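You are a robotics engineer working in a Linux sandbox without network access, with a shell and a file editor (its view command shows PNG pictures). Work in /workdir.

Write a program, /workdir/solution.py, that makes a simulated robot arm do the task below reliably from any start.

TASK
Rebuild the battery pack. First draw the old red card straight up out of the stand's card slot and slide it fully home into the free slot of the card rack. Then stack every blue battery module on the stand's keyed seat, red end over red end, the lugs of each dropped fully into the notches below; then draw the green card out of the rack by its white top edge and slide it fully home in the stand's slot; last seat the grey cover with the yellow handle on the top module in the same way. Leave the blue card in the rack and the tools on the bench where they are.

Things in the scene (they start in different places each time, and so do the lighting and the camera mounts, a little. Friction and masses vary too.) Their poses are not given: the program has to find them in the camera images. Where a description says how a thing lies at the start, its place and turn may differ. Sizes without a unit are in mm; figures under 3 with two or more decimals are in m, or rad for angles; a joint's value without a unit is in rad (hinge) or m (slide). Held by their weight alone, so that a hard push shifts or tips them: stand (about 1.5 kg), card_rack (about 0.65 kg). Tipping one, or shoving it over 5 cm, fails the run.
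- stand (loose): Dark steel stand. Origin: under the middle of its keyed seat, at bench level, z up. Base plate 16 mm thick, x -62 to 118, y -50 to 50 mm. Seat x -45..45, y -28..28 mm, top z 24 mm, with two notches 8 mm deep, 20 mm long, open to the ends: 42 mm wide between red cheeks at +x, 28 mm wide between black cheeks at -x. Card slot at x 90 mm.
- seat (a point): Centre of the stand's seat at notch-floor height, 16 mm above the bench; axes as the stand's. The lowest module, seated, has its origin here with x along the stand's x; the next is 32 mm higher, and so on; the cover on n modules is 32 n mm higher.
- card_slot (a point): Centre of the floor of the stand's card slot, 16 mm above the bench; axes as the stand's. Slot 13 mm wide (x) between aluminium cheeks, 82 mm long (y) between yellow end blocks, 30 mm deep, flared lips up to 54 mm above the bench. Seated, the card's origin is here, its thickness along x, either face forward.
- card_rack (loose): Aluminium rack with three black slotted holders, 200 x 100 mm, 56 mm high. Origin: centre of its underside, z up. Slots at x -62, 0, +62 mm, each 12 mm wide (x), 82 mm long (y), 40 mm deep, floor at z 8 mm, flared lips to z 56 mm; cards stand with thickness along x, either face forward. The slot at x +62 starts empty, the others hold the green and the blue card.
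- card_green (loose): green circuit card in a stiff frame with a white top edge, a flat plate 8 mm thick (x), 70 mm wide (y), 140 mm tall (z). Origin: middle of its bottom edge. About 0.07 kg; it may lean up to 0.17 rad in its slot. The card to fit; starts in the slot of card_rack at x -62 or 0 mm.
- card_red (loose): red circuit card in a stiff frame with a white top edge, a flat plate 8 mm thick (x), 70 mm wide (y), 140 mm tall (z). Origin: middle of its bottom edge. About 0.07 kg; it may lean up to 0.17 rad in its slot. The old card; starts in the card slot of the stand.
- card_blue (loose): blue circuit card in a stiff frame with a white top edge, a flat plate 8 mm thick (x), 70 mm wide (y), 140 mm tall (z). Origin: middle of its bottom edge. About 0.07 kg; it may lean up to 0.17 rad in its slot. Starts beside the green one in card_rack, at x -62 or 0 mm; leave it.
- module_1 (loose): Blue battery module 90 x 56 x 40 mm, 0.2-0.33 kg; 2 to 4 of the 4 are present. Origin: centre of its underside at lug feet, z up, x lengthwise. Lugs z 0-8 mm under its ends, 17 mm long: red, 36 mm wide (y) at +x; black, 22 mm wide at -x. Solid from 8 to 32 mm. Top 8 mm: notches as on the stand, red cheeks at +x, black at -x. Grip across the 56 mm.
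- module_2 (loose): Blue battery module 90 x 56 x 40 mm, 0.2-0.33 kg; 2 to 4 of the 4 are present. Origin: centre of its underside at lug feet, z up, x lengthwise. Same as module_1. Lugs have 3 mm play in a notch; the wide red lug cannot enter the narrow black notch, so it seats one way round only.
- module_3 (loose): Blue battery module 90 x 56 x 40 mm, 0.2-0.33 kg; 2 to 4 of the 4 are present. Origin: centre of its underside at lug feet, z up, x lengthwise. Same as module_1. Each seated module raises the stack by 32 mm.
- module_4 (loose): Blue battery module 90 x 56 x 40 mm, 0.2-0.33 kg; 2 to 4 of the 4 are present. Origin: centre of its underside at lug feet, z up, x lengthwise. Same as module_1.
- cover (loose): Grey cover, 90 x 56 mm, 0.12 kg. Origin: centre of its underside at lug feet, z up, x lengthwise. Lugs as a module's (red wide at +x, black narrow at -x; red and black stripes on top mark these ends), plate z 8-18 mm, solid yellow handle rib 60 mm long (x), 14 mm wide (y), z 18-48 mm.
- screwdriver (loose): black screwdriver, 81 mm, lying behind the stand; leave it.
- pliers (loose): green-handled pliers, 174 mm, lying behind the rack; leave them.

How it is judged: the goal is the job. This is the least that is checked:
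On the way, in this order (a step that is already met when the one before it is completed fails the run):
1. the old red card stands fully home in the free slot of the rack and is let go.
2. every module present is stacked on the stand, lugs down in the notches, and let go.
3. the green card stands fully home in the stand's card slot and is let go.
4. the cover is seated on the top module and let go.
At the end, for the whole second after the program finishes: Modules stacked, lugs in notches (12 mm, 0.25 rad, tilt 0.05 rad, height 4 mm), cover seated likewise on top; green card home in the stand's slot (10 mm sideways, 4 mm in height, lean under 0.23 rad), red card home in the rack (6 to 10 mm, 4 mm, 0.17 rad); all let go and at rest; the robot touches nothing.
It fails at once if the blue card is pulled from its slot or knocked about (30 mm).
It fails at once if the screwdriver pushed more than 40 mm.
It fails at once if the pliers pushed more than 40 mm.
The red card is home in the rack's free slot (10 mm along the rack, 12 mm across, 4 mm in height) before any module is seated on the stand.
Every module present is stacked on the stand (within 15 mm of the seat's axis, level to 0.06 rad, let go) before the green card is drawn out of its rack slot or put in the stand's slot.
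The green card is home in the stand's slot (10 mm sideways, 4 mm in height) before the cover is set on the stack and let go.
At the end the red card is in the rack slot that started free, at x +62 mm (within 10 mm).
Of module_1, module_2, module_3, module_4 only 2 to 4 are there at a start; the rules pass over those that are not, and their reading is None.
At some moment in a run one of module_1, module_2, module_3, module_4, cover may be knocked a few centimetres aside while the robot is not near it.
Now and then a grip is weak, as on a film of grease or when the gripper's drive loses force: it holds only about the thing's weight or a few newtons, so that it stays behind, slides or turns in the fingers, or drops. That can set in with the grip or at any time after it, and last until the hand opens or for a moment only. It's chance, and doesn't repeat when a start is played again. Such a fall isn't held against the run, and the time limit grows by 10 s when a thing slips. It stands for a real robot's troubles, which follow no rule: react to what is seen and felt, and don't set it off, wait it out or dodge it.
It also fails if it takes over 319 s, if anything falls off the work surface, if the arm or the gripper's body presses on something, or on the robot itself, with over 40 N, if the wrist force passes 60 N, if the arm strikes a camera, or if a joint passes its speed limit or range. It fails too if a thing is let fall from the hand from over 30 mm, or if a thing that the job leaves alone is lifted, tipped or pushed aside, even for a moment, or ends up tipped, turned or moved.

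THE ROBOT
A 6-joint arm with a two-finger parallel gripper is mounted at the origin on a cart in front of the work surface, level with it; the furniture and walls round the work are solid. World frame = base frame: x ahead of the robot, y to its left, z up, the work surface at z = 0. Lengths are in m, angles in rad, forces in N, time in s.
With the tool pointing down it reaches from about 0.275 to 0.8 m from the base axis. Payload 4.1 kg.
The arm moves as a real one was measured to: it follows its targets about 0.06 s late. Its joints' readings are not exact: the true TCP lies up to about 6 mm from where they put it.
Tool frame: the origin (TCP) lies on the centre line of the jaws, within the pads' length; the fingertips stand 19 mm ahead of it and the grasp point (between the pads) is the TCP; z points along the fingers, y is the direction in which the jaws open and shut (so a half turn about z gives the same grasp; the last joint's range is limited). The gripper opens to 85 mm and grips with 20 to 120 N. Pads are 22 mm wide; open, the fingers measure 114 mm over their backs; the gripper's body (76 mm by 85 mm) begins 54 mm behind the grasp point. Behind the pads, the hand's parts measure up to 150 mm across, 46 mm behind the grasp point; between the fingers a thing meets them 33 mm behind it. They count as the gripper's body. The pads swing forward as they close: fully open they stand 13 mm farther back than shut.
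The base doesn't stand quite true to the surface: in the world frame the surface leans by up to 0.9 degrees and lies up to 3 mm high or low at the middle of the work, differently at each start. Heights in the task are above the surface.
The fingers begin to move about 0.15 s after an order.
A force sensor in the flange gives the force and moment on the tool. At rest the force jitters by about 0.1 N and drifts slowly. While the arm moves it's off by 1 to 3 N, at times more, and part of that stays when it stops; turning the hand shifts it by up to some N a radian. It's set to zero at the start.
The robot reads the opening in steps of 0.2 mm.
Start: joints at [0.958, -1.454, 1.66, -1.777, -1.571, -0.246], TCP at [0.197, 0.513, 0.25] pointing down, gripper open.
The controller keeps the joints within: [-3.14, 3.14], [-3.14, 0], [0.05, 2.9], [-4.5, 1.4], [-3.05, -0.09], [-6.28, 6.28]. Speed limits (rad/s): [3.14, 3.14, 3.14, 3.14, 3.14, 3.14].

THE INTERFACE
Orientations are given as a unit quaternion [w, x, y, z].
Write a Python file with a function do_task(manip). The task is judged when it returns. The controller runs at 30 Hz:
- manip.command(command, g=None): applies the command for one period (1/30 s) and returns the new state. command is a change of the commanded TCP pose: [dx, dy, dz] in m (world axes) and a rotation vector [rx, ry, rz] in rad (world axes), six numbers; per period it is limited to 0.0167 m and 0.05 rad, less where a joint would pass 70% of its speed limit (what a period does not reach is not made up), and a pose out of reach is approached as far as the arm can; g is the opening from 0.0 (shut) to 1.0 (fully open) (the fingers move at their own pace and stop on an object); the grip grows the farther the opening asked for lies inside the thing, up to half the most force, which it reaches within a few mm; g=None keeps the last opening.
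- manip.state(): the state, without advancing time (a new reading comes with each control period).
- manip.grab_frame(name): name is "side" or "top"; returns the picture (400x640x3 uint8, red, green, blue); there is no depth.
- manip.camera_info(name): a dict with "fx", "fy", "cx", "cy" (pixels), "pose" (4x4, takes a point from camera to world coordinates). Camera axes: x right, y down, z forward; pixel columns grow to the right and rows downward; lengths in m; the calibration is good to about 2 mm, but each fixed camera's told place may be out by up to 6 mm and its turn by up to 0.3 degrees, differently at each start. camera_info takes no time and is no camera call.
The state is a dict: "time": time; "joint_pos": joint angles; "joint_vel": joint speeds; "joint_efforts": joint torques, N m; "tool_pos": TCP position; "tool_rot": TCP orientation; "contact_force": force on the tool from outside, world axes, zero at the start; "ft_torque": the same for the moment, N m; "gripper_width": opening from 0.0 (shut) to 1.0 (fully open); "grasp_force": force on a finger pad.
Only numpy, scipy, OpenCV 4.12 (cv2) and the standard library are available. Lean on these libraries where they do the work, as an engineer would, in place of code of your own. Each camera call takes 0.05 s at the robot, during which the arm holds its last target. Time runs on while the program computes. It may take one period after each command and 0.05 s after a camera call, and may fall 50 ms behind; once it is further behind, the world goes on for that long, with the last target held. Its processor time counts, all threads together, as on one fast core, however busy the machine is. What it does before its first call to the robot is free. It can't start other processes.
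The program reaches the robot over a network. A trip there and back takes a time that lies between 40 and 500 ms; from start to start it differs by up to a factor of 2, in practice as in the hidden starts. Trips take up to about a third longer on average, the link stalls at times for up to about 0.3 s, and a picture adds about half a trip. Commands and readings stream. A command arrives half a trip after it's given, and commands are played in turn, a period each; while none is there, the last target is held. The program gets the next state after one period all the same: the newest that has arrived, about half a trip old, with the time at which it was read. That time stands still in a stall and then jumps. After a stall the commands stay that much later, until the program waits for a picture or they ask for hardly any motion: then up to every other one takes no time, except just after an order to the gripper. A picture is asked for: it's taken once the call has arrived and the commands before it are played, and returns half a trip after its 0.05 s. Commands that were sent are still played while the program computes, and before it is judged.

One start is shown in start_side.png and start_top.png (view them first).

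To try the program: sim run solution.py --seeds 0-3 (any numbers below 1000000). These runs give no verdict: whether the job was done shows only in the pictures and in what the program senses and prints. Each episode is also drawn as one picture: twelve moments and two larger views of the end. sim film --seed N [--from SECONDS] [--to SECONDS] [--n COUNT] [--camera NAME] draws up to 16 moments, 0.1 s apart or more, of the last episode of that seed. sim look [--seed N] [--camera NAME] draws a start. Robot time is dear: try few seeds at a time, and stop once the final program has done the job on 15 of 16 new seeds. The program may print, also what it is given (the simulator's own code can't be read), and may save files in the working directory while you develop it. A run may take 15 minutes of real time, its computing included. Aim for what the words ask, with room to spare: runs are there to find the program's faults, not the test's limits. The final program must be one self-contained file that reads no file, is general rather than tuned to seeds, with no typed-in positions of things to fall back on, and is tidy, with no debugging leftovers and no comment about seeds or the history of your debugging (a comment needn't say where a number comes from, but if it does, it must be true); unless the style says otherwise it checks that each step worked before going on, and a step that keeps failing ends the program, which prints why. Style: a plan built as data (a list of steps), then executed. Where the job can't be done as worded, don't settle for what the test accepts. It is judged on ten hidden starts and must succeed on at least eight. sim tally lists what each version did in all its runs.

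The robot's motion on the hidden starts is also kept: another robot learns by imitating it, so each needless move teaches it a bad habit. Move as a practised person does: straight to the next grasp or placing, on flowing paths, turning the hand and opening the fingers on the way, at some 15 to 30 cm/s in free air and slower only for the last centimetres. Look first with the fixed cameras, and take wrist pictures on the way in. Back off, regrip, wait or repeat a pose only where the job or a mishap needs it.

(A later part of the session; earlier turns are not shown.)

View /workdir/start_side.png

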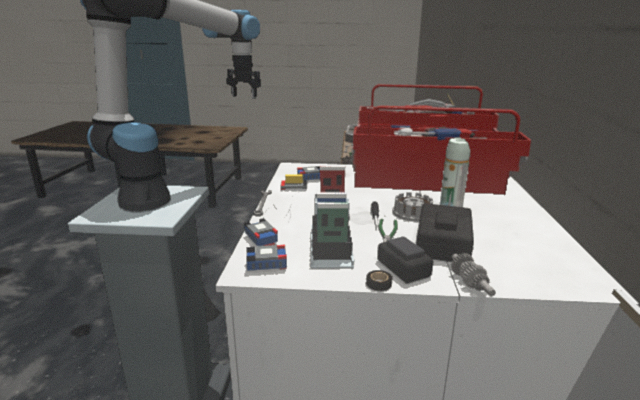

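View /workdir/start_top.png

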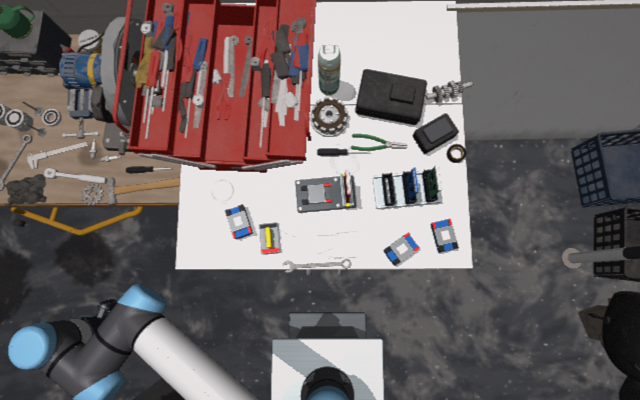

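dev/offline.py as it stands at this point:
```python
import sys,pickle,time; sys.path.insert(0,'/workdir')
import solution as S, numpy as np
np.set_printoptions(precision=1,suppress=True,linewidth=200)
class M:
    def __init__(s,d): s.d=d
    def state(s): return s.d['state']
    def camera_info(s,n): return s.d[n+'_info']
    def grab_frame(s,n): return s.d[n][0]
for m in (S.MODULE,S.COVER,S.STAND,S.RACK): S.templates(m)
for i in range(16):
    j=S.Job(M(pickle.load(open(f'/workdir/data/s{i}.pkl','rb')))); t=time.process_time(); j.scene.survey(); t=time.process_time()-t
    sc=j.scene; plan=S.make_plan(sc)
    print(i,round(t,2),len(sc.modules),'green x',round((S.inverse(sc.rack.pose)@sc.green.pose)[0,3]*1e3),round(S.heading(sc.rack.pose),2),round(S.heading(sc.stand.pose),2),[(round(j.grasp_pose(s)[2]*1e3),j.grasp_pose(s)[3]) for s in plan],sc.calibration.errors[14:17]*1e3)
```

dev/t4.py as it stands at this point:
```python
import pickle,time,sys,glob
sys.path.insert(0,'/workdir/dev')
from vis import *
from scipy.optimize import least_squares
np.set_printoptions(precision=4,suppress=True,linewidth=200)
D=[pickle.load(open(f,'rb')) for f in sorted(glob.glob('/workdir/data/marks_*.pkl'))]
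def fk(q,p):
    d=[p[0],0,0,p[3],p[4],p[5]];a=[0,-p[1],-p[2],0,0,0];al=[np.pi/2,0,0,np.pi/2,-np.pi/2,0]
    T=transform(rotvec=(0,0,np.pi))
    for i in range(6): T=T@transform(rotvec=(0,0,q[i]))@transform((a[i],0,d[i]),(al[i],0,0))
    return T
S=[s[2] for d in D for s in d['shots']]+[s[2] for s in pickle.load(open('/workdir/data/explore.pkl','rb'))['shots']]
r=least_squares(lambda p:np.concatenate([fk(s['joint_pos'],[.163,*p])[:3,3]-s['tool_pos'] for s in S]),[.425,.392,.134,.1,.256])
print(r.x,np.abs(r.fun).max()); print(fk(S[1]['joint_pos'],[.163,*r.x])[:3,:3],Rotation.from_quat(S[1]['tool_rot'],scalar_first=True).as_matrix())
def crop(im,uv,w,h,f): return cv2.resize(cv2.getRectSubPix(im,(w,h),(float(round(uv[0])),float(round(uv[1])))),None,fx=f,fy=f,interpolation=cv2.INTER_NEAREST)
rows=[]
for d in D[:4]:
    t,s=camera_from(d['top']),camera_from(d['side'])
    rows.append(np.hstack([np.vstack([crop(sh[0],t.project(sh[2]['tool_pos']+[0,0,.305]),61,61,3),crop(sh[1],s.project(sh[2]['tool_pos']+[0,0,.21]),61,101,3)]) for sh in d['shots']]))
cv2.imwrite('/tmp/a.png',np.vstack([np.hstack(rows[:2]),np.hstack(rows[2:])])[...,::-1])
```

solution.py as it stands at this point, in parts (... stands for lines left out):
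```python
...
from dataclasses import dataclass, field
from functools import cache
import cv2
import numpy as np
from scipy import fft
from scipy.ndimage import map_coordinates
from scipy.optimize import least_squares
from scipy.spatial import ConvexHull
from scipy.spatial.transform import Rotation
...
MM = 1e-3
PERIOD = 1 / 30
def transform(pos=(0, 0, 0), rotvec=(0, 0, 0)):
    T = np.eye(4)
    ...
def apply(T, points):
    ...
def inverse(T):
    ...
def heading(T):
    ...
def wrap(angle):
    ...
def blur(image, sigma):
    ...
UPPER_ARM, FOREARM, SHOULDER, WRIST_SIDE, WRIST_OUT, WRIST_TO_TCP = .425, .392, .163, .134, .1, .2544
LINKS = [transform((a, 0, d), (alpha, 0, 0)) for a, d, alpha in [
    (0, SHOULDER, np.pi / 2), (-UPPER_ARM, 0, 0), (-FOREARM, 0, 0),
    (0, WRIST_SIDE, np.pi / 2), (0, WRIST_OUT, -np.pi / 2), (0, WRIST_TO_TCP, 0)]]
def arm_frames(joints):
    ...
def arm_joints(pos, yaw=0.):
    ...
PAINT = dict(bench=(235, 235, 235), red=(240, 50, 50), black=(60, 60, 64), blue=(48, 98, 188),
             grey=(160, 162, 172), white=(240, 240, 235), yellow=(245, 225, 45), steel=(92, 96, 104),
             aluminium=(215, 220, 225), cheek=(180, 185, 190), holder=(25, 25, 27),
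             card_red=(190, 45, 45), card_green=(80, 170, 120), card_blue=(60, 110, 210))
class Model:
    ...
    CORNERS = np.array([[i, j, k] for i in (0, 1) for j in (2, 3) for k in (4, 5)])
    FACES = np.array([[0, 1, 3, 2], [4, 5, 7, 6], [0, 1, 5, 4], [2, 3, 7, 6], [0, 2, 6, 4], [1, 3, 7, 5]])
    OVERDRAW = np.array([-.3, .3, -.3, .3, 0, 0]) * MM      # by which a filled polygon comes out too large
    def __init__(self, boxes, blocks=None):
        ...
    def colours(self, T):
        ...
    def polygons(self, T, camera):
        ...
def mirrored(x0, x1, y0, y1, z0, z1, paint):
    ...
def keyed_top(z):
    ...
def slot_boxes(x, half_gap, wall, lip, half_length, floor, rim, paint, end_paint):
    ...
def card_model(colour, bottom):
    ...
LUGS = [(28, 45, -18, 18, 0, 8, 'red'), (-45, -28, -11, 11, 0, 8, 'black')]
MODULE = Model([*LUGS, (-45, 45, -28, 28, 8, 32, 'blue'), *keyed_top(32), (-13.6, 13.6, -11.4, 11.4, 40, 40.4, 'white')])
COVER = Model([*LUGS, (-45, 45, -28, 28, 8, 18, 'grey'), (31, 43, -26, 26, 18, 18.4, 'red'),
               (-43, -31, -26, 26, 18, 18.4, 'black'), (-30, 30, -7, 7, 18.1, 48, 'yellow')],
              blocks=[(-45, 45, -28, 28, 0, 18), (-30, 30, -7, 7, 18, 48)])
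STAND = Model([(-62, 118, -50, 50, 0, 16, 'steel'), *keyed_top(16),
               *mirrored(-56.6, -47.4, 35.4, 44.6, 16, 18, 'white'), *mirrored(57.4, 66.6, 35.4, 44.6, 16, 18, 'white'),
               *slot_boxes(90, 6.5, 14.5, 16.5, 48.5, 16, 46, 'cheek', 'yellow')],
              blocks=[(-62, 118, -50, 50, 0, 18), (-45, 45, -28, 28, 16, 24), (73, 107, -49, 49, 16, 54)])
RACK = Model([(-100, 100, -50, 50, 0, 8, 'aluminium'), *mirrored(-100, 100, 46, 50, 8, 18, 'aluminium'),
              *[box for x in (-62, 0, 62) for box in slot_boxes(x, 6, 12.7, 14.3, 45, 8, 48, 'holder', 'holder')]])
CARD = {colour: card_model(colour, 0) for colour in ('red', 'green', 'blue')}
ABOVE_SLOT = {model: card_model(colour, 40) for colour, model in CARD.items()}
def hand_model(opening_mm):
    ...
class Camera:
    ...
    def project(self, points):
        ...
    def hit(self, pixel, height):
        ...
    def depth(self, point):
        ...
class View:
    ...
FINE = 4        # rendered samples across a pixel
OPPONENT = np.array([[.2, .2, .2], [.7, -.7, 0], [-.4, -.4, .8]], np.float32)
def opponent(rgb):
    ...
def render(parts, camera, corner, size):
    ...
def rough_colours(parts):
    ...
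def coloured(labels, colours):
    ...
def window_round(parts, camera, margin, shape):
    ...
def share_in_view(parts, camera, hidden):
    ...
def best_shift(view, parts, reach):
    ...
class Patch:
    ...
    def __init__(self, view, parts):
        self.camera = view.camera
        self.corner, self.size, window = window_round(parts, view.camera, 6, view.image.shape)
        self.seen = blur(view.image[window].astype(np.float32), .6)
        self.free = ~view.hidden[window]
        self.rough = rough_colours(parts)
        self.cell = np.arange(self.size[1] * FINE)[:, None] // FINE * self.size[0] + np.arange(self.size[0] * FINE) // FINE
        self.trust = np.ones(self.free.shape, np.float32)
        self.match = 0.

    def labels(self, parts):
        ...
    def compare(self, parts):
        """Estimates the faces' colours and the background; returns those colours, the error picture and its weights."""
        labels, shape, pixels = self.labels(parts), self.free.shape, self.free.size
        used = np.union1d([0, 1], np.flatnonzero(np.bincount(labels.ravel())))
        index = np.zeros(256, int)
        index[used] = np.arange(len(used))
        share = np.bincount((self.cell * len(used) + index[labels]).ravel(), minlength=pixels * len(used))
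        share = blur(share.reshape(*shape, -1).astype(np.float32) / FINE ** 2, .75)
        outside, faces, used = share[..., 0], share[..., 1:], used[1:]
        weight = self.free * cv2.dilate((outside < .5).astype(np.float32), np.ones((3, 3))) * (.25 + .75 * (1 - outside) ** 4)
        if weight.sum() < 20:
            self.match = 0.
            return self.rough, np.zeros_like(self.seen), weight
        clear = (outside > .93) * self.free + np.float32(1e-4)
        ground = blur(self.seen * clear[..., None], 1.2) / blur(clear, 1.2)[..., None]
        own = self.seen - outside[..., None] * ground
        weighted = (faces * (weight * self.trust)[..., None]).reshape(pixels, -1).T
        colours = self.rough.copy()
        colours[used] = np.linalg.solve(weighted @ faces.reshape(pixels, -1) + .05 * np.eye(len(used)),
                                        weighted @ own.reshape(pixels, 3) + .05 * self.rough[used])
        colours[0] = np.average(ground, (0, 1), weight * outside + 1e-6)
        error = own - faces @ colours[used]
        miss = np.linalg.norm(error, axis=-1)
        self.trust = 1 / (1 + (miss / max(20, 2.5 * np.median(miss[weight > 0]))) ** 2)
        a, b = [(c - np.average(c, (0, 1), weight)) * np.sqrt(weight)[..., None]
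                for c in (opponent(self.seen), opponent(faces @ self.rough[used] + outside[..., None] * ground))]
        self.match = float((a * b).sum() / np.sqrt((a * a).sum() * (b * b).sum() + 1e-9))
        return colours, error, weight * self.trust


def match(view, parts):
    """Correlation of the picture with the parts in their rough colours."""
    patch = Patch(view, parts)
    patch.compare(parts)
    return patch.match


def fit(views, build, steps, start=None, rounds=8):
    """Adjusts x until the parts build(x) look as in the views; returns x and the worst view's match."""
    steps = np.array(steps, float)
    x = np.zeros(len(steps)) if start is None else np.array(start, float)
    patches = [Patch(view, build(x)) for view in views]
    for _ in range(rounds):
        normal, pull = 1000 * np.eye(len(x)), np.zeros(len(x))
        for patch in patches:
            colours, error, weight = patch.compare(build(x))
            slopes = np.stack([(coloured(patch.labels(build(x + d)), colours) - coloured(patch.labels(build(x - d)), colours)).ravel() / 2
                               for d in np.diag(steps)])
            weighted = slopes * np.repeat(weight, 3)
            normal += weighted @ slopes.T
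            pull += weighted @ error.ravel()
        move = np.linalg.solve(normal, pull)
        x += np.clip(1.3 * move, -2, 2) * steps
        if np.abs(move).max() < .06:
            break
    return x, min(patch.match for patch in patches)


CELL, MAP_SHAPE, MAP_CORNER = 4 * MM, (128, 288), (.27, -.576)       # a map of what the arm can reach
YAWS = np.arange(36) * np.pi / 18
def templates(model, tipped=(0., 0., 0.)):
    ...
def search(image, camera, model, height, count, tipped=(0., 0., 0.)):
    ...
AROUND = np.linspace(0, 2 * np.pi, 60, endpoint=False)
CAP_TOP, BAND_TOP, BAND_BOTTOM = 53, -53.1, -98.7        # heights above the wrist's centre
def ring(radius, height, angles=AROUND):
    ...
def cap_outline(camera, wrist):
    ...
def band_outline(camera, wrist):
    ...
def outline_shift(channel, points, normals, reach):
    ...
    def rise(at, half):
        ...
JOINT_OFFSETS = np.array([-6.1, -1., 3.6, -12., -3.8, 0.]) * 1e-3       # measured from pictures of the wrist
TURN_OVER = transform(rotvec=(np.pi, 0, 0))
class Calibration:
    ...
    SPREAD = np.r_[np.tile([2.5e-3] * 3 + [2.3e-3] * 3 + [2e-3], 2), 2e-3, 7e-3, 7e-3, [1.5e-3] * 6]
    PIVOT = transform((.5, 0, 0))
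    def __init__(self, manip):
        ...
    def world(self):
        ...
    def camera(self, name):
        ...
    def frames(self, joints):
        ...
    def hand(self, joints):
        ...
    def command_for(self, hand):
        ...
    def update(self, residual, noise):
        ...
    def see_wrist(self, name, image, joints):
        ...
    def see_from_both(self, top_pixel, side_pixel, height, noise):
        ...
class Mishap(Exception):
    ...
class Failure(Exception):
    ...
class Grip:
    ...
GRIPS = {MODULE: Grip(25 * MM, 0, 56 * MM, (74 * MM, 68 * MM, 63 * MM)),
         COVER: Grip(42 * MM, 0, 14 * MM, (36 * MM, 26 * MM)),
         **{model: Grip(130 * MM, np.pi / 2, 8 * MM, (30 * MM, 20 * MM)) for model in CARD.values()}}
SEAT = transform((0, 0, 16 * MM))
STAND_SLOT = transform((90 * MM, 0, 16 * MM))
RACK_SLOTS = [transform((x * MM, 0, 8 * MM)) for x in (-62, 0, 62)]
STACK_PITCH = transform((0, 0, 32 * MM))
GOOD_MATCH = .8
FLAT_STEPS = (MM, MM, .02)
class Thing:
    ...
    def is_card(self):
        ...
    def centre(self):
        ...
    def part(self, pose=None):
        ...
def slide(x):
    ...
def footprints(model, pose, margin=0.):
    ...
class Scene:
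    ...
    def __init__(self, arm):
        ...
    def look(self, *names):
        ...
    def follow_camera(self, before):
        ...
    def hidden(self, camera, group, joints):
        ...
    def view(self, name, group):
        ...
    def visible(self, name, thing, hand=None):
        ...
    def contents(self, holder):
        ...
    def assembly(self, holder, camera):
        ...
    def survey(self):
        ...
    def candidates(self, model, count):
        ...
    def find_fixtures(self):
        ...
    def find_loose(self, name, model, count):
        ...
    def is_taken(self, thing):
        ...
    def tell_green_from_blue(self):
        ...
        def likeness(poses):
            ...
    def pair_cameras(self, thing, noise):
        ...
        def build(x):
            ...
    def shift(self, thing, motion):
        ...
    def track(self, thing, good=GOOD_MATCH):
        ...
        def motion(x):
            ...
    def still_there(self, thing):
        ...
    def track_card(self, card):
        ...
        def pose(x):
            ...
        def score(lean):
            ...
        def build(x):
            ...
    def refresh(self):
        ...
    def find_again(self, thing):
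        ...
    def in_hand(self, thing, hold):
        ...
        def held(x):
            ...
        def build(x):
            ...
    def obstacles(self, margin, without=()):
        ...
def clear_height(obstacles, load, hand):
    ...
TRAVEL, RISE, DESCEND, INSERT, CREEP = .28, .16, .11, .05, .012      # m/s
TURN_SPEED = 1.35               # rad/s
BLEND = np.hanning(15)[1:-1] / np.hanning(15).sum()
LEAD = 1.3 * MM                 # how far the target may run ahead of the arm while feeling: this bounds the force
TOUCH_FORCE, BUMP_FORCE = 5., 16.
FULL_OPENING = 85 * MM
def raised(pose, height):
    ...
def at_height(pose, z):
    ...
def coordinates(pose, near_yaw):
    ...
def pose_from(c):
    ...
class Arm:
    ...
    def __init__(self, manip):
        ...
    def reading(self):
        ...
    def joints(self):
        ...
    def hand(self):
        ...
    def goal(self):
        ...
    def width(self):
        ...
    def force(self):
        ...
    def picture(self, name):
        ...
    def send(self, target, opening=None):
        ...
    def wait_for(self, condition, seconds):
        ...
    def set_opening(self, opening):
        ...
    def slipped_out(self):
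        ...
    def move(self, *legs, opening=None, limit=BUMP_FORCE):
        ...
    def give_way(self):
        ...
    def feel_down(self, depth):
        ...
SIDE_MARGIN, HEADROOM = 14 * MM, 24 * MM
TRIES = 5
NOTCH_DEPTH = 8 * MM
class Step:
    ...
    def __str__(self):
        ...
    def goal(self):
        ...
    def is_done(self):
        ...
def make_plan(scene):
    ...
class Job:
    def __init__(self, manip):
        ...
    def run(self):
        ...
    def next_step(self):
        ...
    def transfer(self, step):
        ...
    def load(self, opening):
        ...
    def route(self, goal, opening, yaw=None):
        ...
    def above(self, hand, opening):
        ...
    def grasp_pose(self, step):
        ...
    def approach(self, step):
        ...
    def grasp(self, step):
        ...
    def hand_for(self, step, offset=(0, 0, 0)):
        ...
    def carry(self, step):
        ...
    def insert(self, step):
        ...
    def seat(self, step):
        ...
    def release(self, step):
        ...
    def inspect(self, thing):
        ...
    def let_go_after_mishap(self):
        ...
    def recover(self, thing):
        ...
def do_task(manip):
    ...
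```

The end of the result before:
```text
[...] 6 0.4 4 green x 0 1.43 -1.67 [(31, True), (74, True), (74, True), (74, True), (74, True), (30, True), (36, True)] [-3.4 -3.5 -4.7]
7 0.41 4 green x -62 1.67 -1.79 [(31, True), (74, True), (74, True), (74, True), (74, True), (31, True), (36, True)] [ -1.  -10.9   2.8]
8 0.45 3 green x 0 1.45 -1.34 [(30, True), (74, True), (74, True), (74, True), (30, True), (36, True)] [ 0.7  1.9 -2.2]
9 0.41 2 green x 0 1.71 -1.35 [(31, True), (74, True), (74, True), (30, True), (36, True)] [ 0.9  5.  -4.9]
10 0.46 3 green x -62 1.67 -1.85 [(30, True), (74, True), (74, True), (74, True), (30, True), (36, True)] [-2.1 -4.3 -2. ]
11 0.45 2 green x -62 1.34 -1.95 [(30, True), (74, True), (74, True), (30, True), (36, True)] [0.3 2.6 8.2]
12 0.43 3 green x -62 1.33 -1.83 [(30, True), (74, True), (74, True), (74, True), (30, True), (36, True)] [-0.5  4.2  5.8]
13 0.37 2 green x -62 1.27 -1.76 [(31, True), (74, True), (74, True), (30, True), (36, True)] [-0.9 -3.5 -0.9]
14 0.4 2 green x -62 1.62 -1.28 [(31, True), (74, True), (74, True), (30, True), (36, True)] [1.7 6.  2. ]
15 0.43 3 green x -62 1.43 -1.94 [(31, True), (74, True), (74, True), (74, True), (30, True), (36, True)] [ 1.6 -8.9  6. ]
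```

```bash
cd /workdir; cat > dev/t8.py <<'E'
exec(open('/workdir/dev/offline.py').read().split('for i in range(16)')[0])
np.set_printoptions(precision=2)
for i in range(16):
    j=S.Job(M(pickle.load(open(f'/workdir/data/s{i}.pkl','rb')))); sc=j.scene
    sc.look('top','side'); sc.stand,sc.rack=sc.find_fixtures()
    for model,n in((S.MODULE,8),(S.COVER,3)):
        out=[]
        for score,*pl in S.search(sc.pictures['top'],sc.calibration.camera('top'),model,.6*model.high[2],n):
            t=S.Thing('m',model,S.slide(pl))
            x,q=S.fit([sc.view('top',[t])],lambda x:[t.part(t.pose@S.slide(x))],S.FLAT_STEPS)
            out.append(f'{score:.2f}/{q:.2f}')
        print(i,*out,end='   |  ')
    print()
E
export OMP_NUM_THREADS=1 OPENBLAS_NUM_THREADS=1; python3 dev/t8.py
```

```text
0 0.90/0.98 0.90/0.97 0.88/0.99 0.85/0.98 0.66/0.74 0.57/0.73 0.55/0.70 0.55/0.53   |  0 0.87/0.99 0.54/0.62 0.44/0.48   |  
1 0.93/0.98 0.91/0.97 0.83/0.98 0.58/0.69 0.57/0.55 0.56/0.66 0.53/0.00 0.49/0.57   |  1 0.90/0.98 0.54/0.48 0.53/0.62   |  
2 0.92/0.98 0.86/0.98 0.80/0.97 0.64/0.64 0.54/0.00 0.51/0.63 0.48/0.57 0.48/0.50   |  2 0.89/0.95 0.53/0.57 0.49/0.58   |  
3 0.88/0.98 0.83/0.98 0.58/0.56 0.55/0.68 0.50/0.58 0.50/0.52 0.48/0.00 0.44/0.00   |  3 0.91/0.98 0.56/0.63 0.44/0.50   |  
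4 0.94/0.98 0.92/0.98 0.89/0.97 0.64/0.72 0.62/0.66 0.51/0.47 0.50/0.50 0.50/0.57   |  4 0.87/0.98 0.55/0.64 0.54/0.60   |  
5 0.91/0.97 0.88/0.97 0.62/0.70 0.62/0.70 0.51/0.00 0.51/0.51 0.47/0.49 0.43/0.00   |  5 0.94/0.98 0.54/0.64 0.51/0.56   |  
6 0.92/0.99 0.89/0.98 0.88/0.98 0.85/0.98 0.58/0.56 0.57/0.70 0.57/0.63 0.57/0.73   |  6 0.92/0.98 0.54/0.64 0.50/0.63   |  
7 0.93/0.98 0.90/0.98 0.86/0.97 0.82/0.98 0.67/0.78 0.58/0.72 0.56/0.62 0.53/0.83   |  7 0.90/0.99 0.55/0.62 0.45/0.50   |  
8 0.86/0.97 0.84/0.98 0.83/0.98 0.69/0.78 0.61/0.58 0.51/0.55 0.51/0.53 0.48/0.00   |  8 0.94/0.98 0.55/0.65 0.47/0.44   |  
9 0.84/0.98 0.84/0.98 0.58/0.69 0.57/0.58 0.52/0.51 0.49/0.00 0.45/0.59 0.40/0.39   |  9 0.89/0.96 0.54/0.62 0.47/0.40   |  
10 0.94/0.98 0.91/0.97 0.87/0.98 0.67/0.77 0.57/0.69 0.53/0.50 0.51/0.00 0.48/0.58   |  10 0.96/0.98 0.56/0.64 0.44/0.49   |  
11 0.86/0.86 0.85/0.96 0.84/0.96 0.67/0.75 0.53/0.00 0.51/0.66 0.48/0.52 0.48/0.48   |  11 0.82/0.94 0.53/0.59 0.52/0.52   |  
12 0.92/0.97 0.89/0.98 0.89/0.97 0.58/0.62 0.57/0.69 0.54/0.56 0.53/0.00 0.49/0.45   |  12 0.89/0.98 0.55/0.61 0.45/0.61   |  
13 0.90/0.99 0.84/0.98 0.57/0.65 0.55/0.66 0.51/0.00 0.43/0.45 0.43/0.47 0.40/0.44   |  13 0.93/0.98 0.55/0.64 0.46/0.61   |  
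14 0.92/0.97 0.88/0.98 0.58/0.62 0.51/0.70 0.49/0.00 0.46/0.46 0.46/0.50 0.41/0.35   |  14 0.93/0.98 0.56/0.63 0.46/0.40   |  
15 0.89/0.98 0.87/0.98 0.85/0.97 0.62/0.70 0.58/0.54 0.55/0.55 0.50/0.54 0.48/0.57   |  15 0.94/0.97 0.55/0.64 0.47/0.44   |
```

```bash
cd /workdir; cat > dev/t9.py <<'E'
exec(open('/workdir/dev/offline.py').read().split('for i in range(16)')[0])
import cv2
np.set_printoptions(precision=3)
j=S.Job(M(pickle.load(open(f'/workdir/data/s11.pkl','rb')))); sc=j.scene
sc.look('top','side'); sc.stand,sc.rack=sc.find_fixtures();rows=[]
for score,*pl in S.search(sc.pictures['top'],sc.calibration.camera('top'),S.MODULE,.024,3):
    t=S.Thing('m',S.MODULE,S.slide(pl));v=sc.view('top',[t])
    x,q=S.fit([v],lambda x:[t.part(t.pose@S.slide(x))],S.FLAT_STEPS);print(pl,x,q)
    parts=[t.part(t.pose@S.slide(x))];p=S.Patch(v,parts);c,e,w=p.compare(parts);c,e,w=p.compare(parts)
    rows.append(np.hstack([cv2.resize(z.astype(np.float32),(400,400),interpolation=cv2.INTER_NEAREST) for z in(p.seen,S.coloured(p.labels(parts),c),128+2*e*(w>0)[...,None],255*w[...,None]*np.ones(3))]))
cv2.imwrite('/tmp/a.png',np.vstack(rows).clip(0,255)[...,::-1])
E
python3 dev/t9.py
```

View /tmp/a.png

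```text
[np.float64(0.43800000000000006), np.float64(-0.18799999999999994), np.float64(0.0)] [0.001 0.001 0.022] 0.8632741570472717
[np.float64(0.462), np.float64(0.2440000000000001), np.float64(4.71238898038469)] [-0.001  0.001  0.009] 0.9597916603088379
[np.float64(0.41800000000000004), np.float64(-0.31199999999999994), np.float64(5.759586531581288)] [-0.     0.004 -0.091] 0.9620979428291321
[ WARN:0@1.496] global loadsave.cpp:1063 imwrite_ Unsupported depth image for selected encoder is fallbacked to CV_8U.
```

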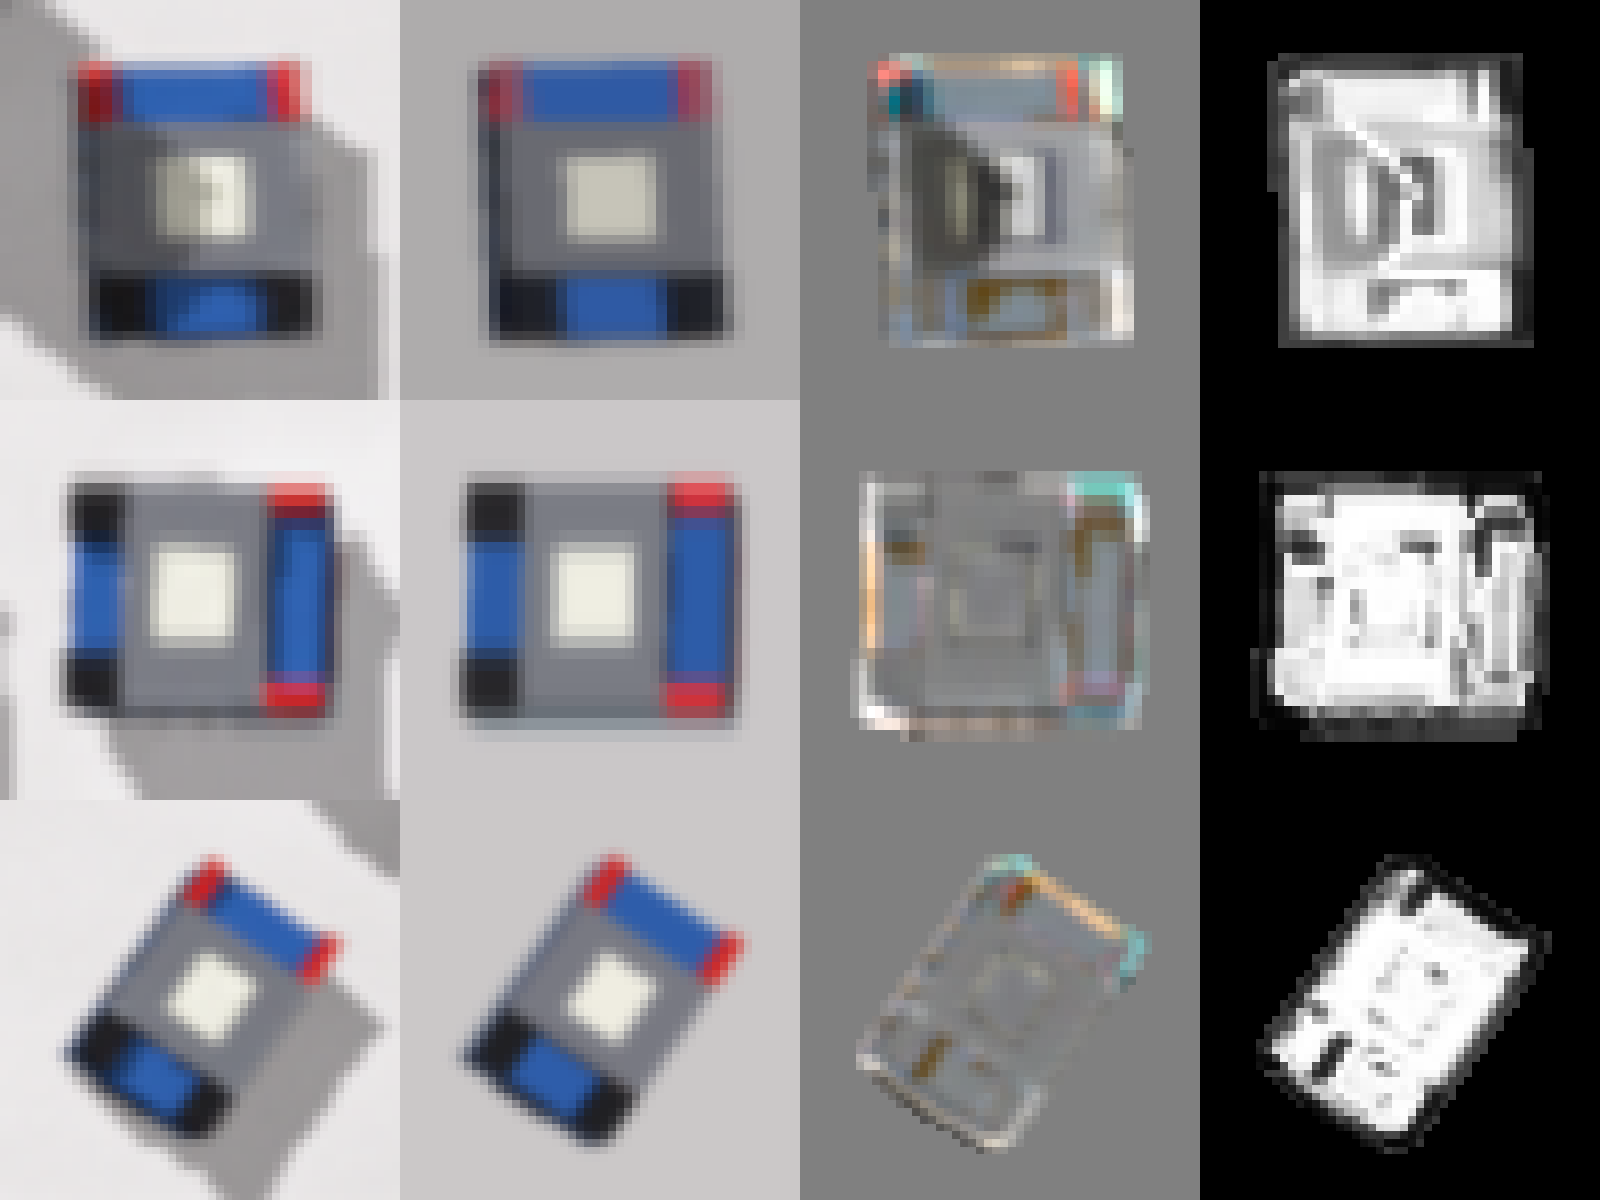

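```bash
cd /workdir; python3 - <<'E'
s=open('solution.py').read()
old=s[s.index("        own = self.seen - outside"):s.index("def match(view")]
new='''        own = self.seen - outside[..., None] * ground
        lit = faces * self.shade[..., None]
        weighted = (lit * (weight * self.trust)[..., None]).reshape(pixels, -1).T
        colours = self.rough.copy()
        colours[used] = np.linalg.solve(weighted @ lit.reshape(pixels, -1) + .05 * np.eye(len(used)),
                                        weighted @ own.reshape(pixels, 3) + .05 * self.rough[used])
        colours[0] = np.average(ground, (0, 1), weight * outside + 1e-6)
        even = faces @ colours[used]
        self.shade = np.clip((blur(own.sum(-1) * weight, SG) + 5) / (blur(even.sum(-1) * weight, SG) + 5), .5, 1.5)
        error = opponent(own - self.shade[..., None] * even)
        miss = np.linalg.norm(error, axis=-1)
        self.trust = 1 / (1 + (miss / max(TH, 2.5 * np.median(miss[weight > 0]))) ** 2)
        a, b = [(c - np.average(c, (0, 1), weight)) * np.sqrt(weight)[..., None]
                for c in (opponent(self.seen), opponent(faces @ self.rough[used] + outside[..., None] * ground))]
        self.match = float((a * b).sum() / np.sqrt((a * a).sum() * (b * b).sum() + 1e-9))
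        return colours, error, weight * self.trust


'''
s=s.replace(old,new).replace("        self.match = 0.\n\n    def labels","        self.shade = np.ones(self.free.shape, np.float32)\n        self.match = 0.\n\n    def labels")
s=s.replace("slopes = np.stack([(coloured(patch","slopes = np.stack([opponent(coloured(patch").replace("normal, pull = 1000 *","normal, pull = 300 *")
s=s.replace("FINE = 4 ","SG,TH=3,12\nFINE = 4 ")
open('solution.py','w').write(s)
E
cat > dev/t10.py <<'E'
exec(open('/workdir/dev/offline.py').read().split('for i in range(16)')[0])
import glob
np.set_printoptions(precision=2)
D=[pickle.load(open(f,'rb')) for f in sorted(glob.glob('/workdir/data/marks_*.pkl'))]+[pickle.load(open('/workdir/data/explore.pkl','rb'))]
for SG,TH,L in[(50,12,.2),(3,12,.2),(2,12,.2),(3,25,.2),(3,12,.35),(2,20,.35),(3,12,.12)]:
    S.SG,S.TH=SG,TH;S.OPPONENT[0]=L
    E=[];Q=[]
    for d in D:
        s0=d['shots'][0];j=S.Job(M(dict(state=s0[2],top=[s0[0]],side=[s0[1]],top_info=d['top'],side_info=d['side'])));sc=j.scene;sc.survey()
        for t in sc.modules+[sc.cover,sc.stand]:
            P=[];p0=t.pose.copy()
            for sh in d['shots']:
                sc.pictures['top']=sh[0];j.arm.state=sh[2]
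                if sc.visible('top',t)>.75:
                    g=sc.assembly(t,sc.calibration.camera('top'));mo=lambda x:p0@S.slide(x)@S.inverse(p0)
                    x,q=S.fit([sc.view('top',g)],lambda x:[u.part(mo(x)@u.pose) for u in g],S.FLAT_STEPS,np.random.randn(3)*[.001,.001,.02]);P.append(x*1e3);Q.append(q)
            E+=list(P-np.median(P,0))
    E=np.abs(E)
    j=S.Job(M(pickle.load(open(f'/workdir/data/s11.pkl','rb')))); sc=j.scene;sc.look('top')
    t=S.Thing('m',S.MODULE,S.slide((.438,-.188,0)));x,q=S.fit([sc.view('top',[t])],lambda x:[t.part(t.pose@S.slide(x))],S.FLAT_STEPS)
    print(SG,TH,L,len(E),'rms',np.sqrt((E**2).mean(0)),'max',E.max(0),'minq',np.sort(Q)[:3],'| s11',x*1e3,round(q,2))
E
export OMP_NUM_THREADS=1 OPENBLAS_NUM_THREADS=1; python3 dev/t10.py
```

```text
50 12 0.2 176 rms [0.08 0.07 1.94] max [ 0.56  0.31 14.03] minq [0.8  0.81 0.82] | s11 [ 0.36  1.73 38.95] 0.91
3 12 0.2 176 rms [0.05 0.08 1.43] max [0.18 0.36 5.95] minq [0.8  0.81 0.82] | s11 [ 0.29  2.31 27.94] 0.91
2 12 0.2 176 rms [0.05 0.09 1.62] max [0.26 0.31 9.21] minq [0.8  0.81 0.82] | s11 [ 0.33  2.46 25.59] 0.91
3 25 0.2 176 rms [0.04 0.06 1.44] max [0.23 0.25 8.96] minq [0.8  0.81 0.82] | s11 [ 0.25  2.37 28.07] 0.91
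3 12 0.35 176 rms [0.06 0.08 1.36] max [0.25 0.31 7.4 ] minq [0.68 0.79 0.82] | s11 [ 0.5   2.15 29.7 ] 0.87
2 20 0.35 176 rms [0.06 0.08 1.26] max [0.24 0.3  7.69] minq [0.68 0.79 0.82] | s11 [ 0.49  2.42 26.86] 0.87
3 12 0.12 176 rms [0.05 0.08 1.6 ] max [0.24 0.36 7.23] minq [0.77 0.79 0.8 ] | s11 [ 0.21  2.48 27.29] 0.94
```

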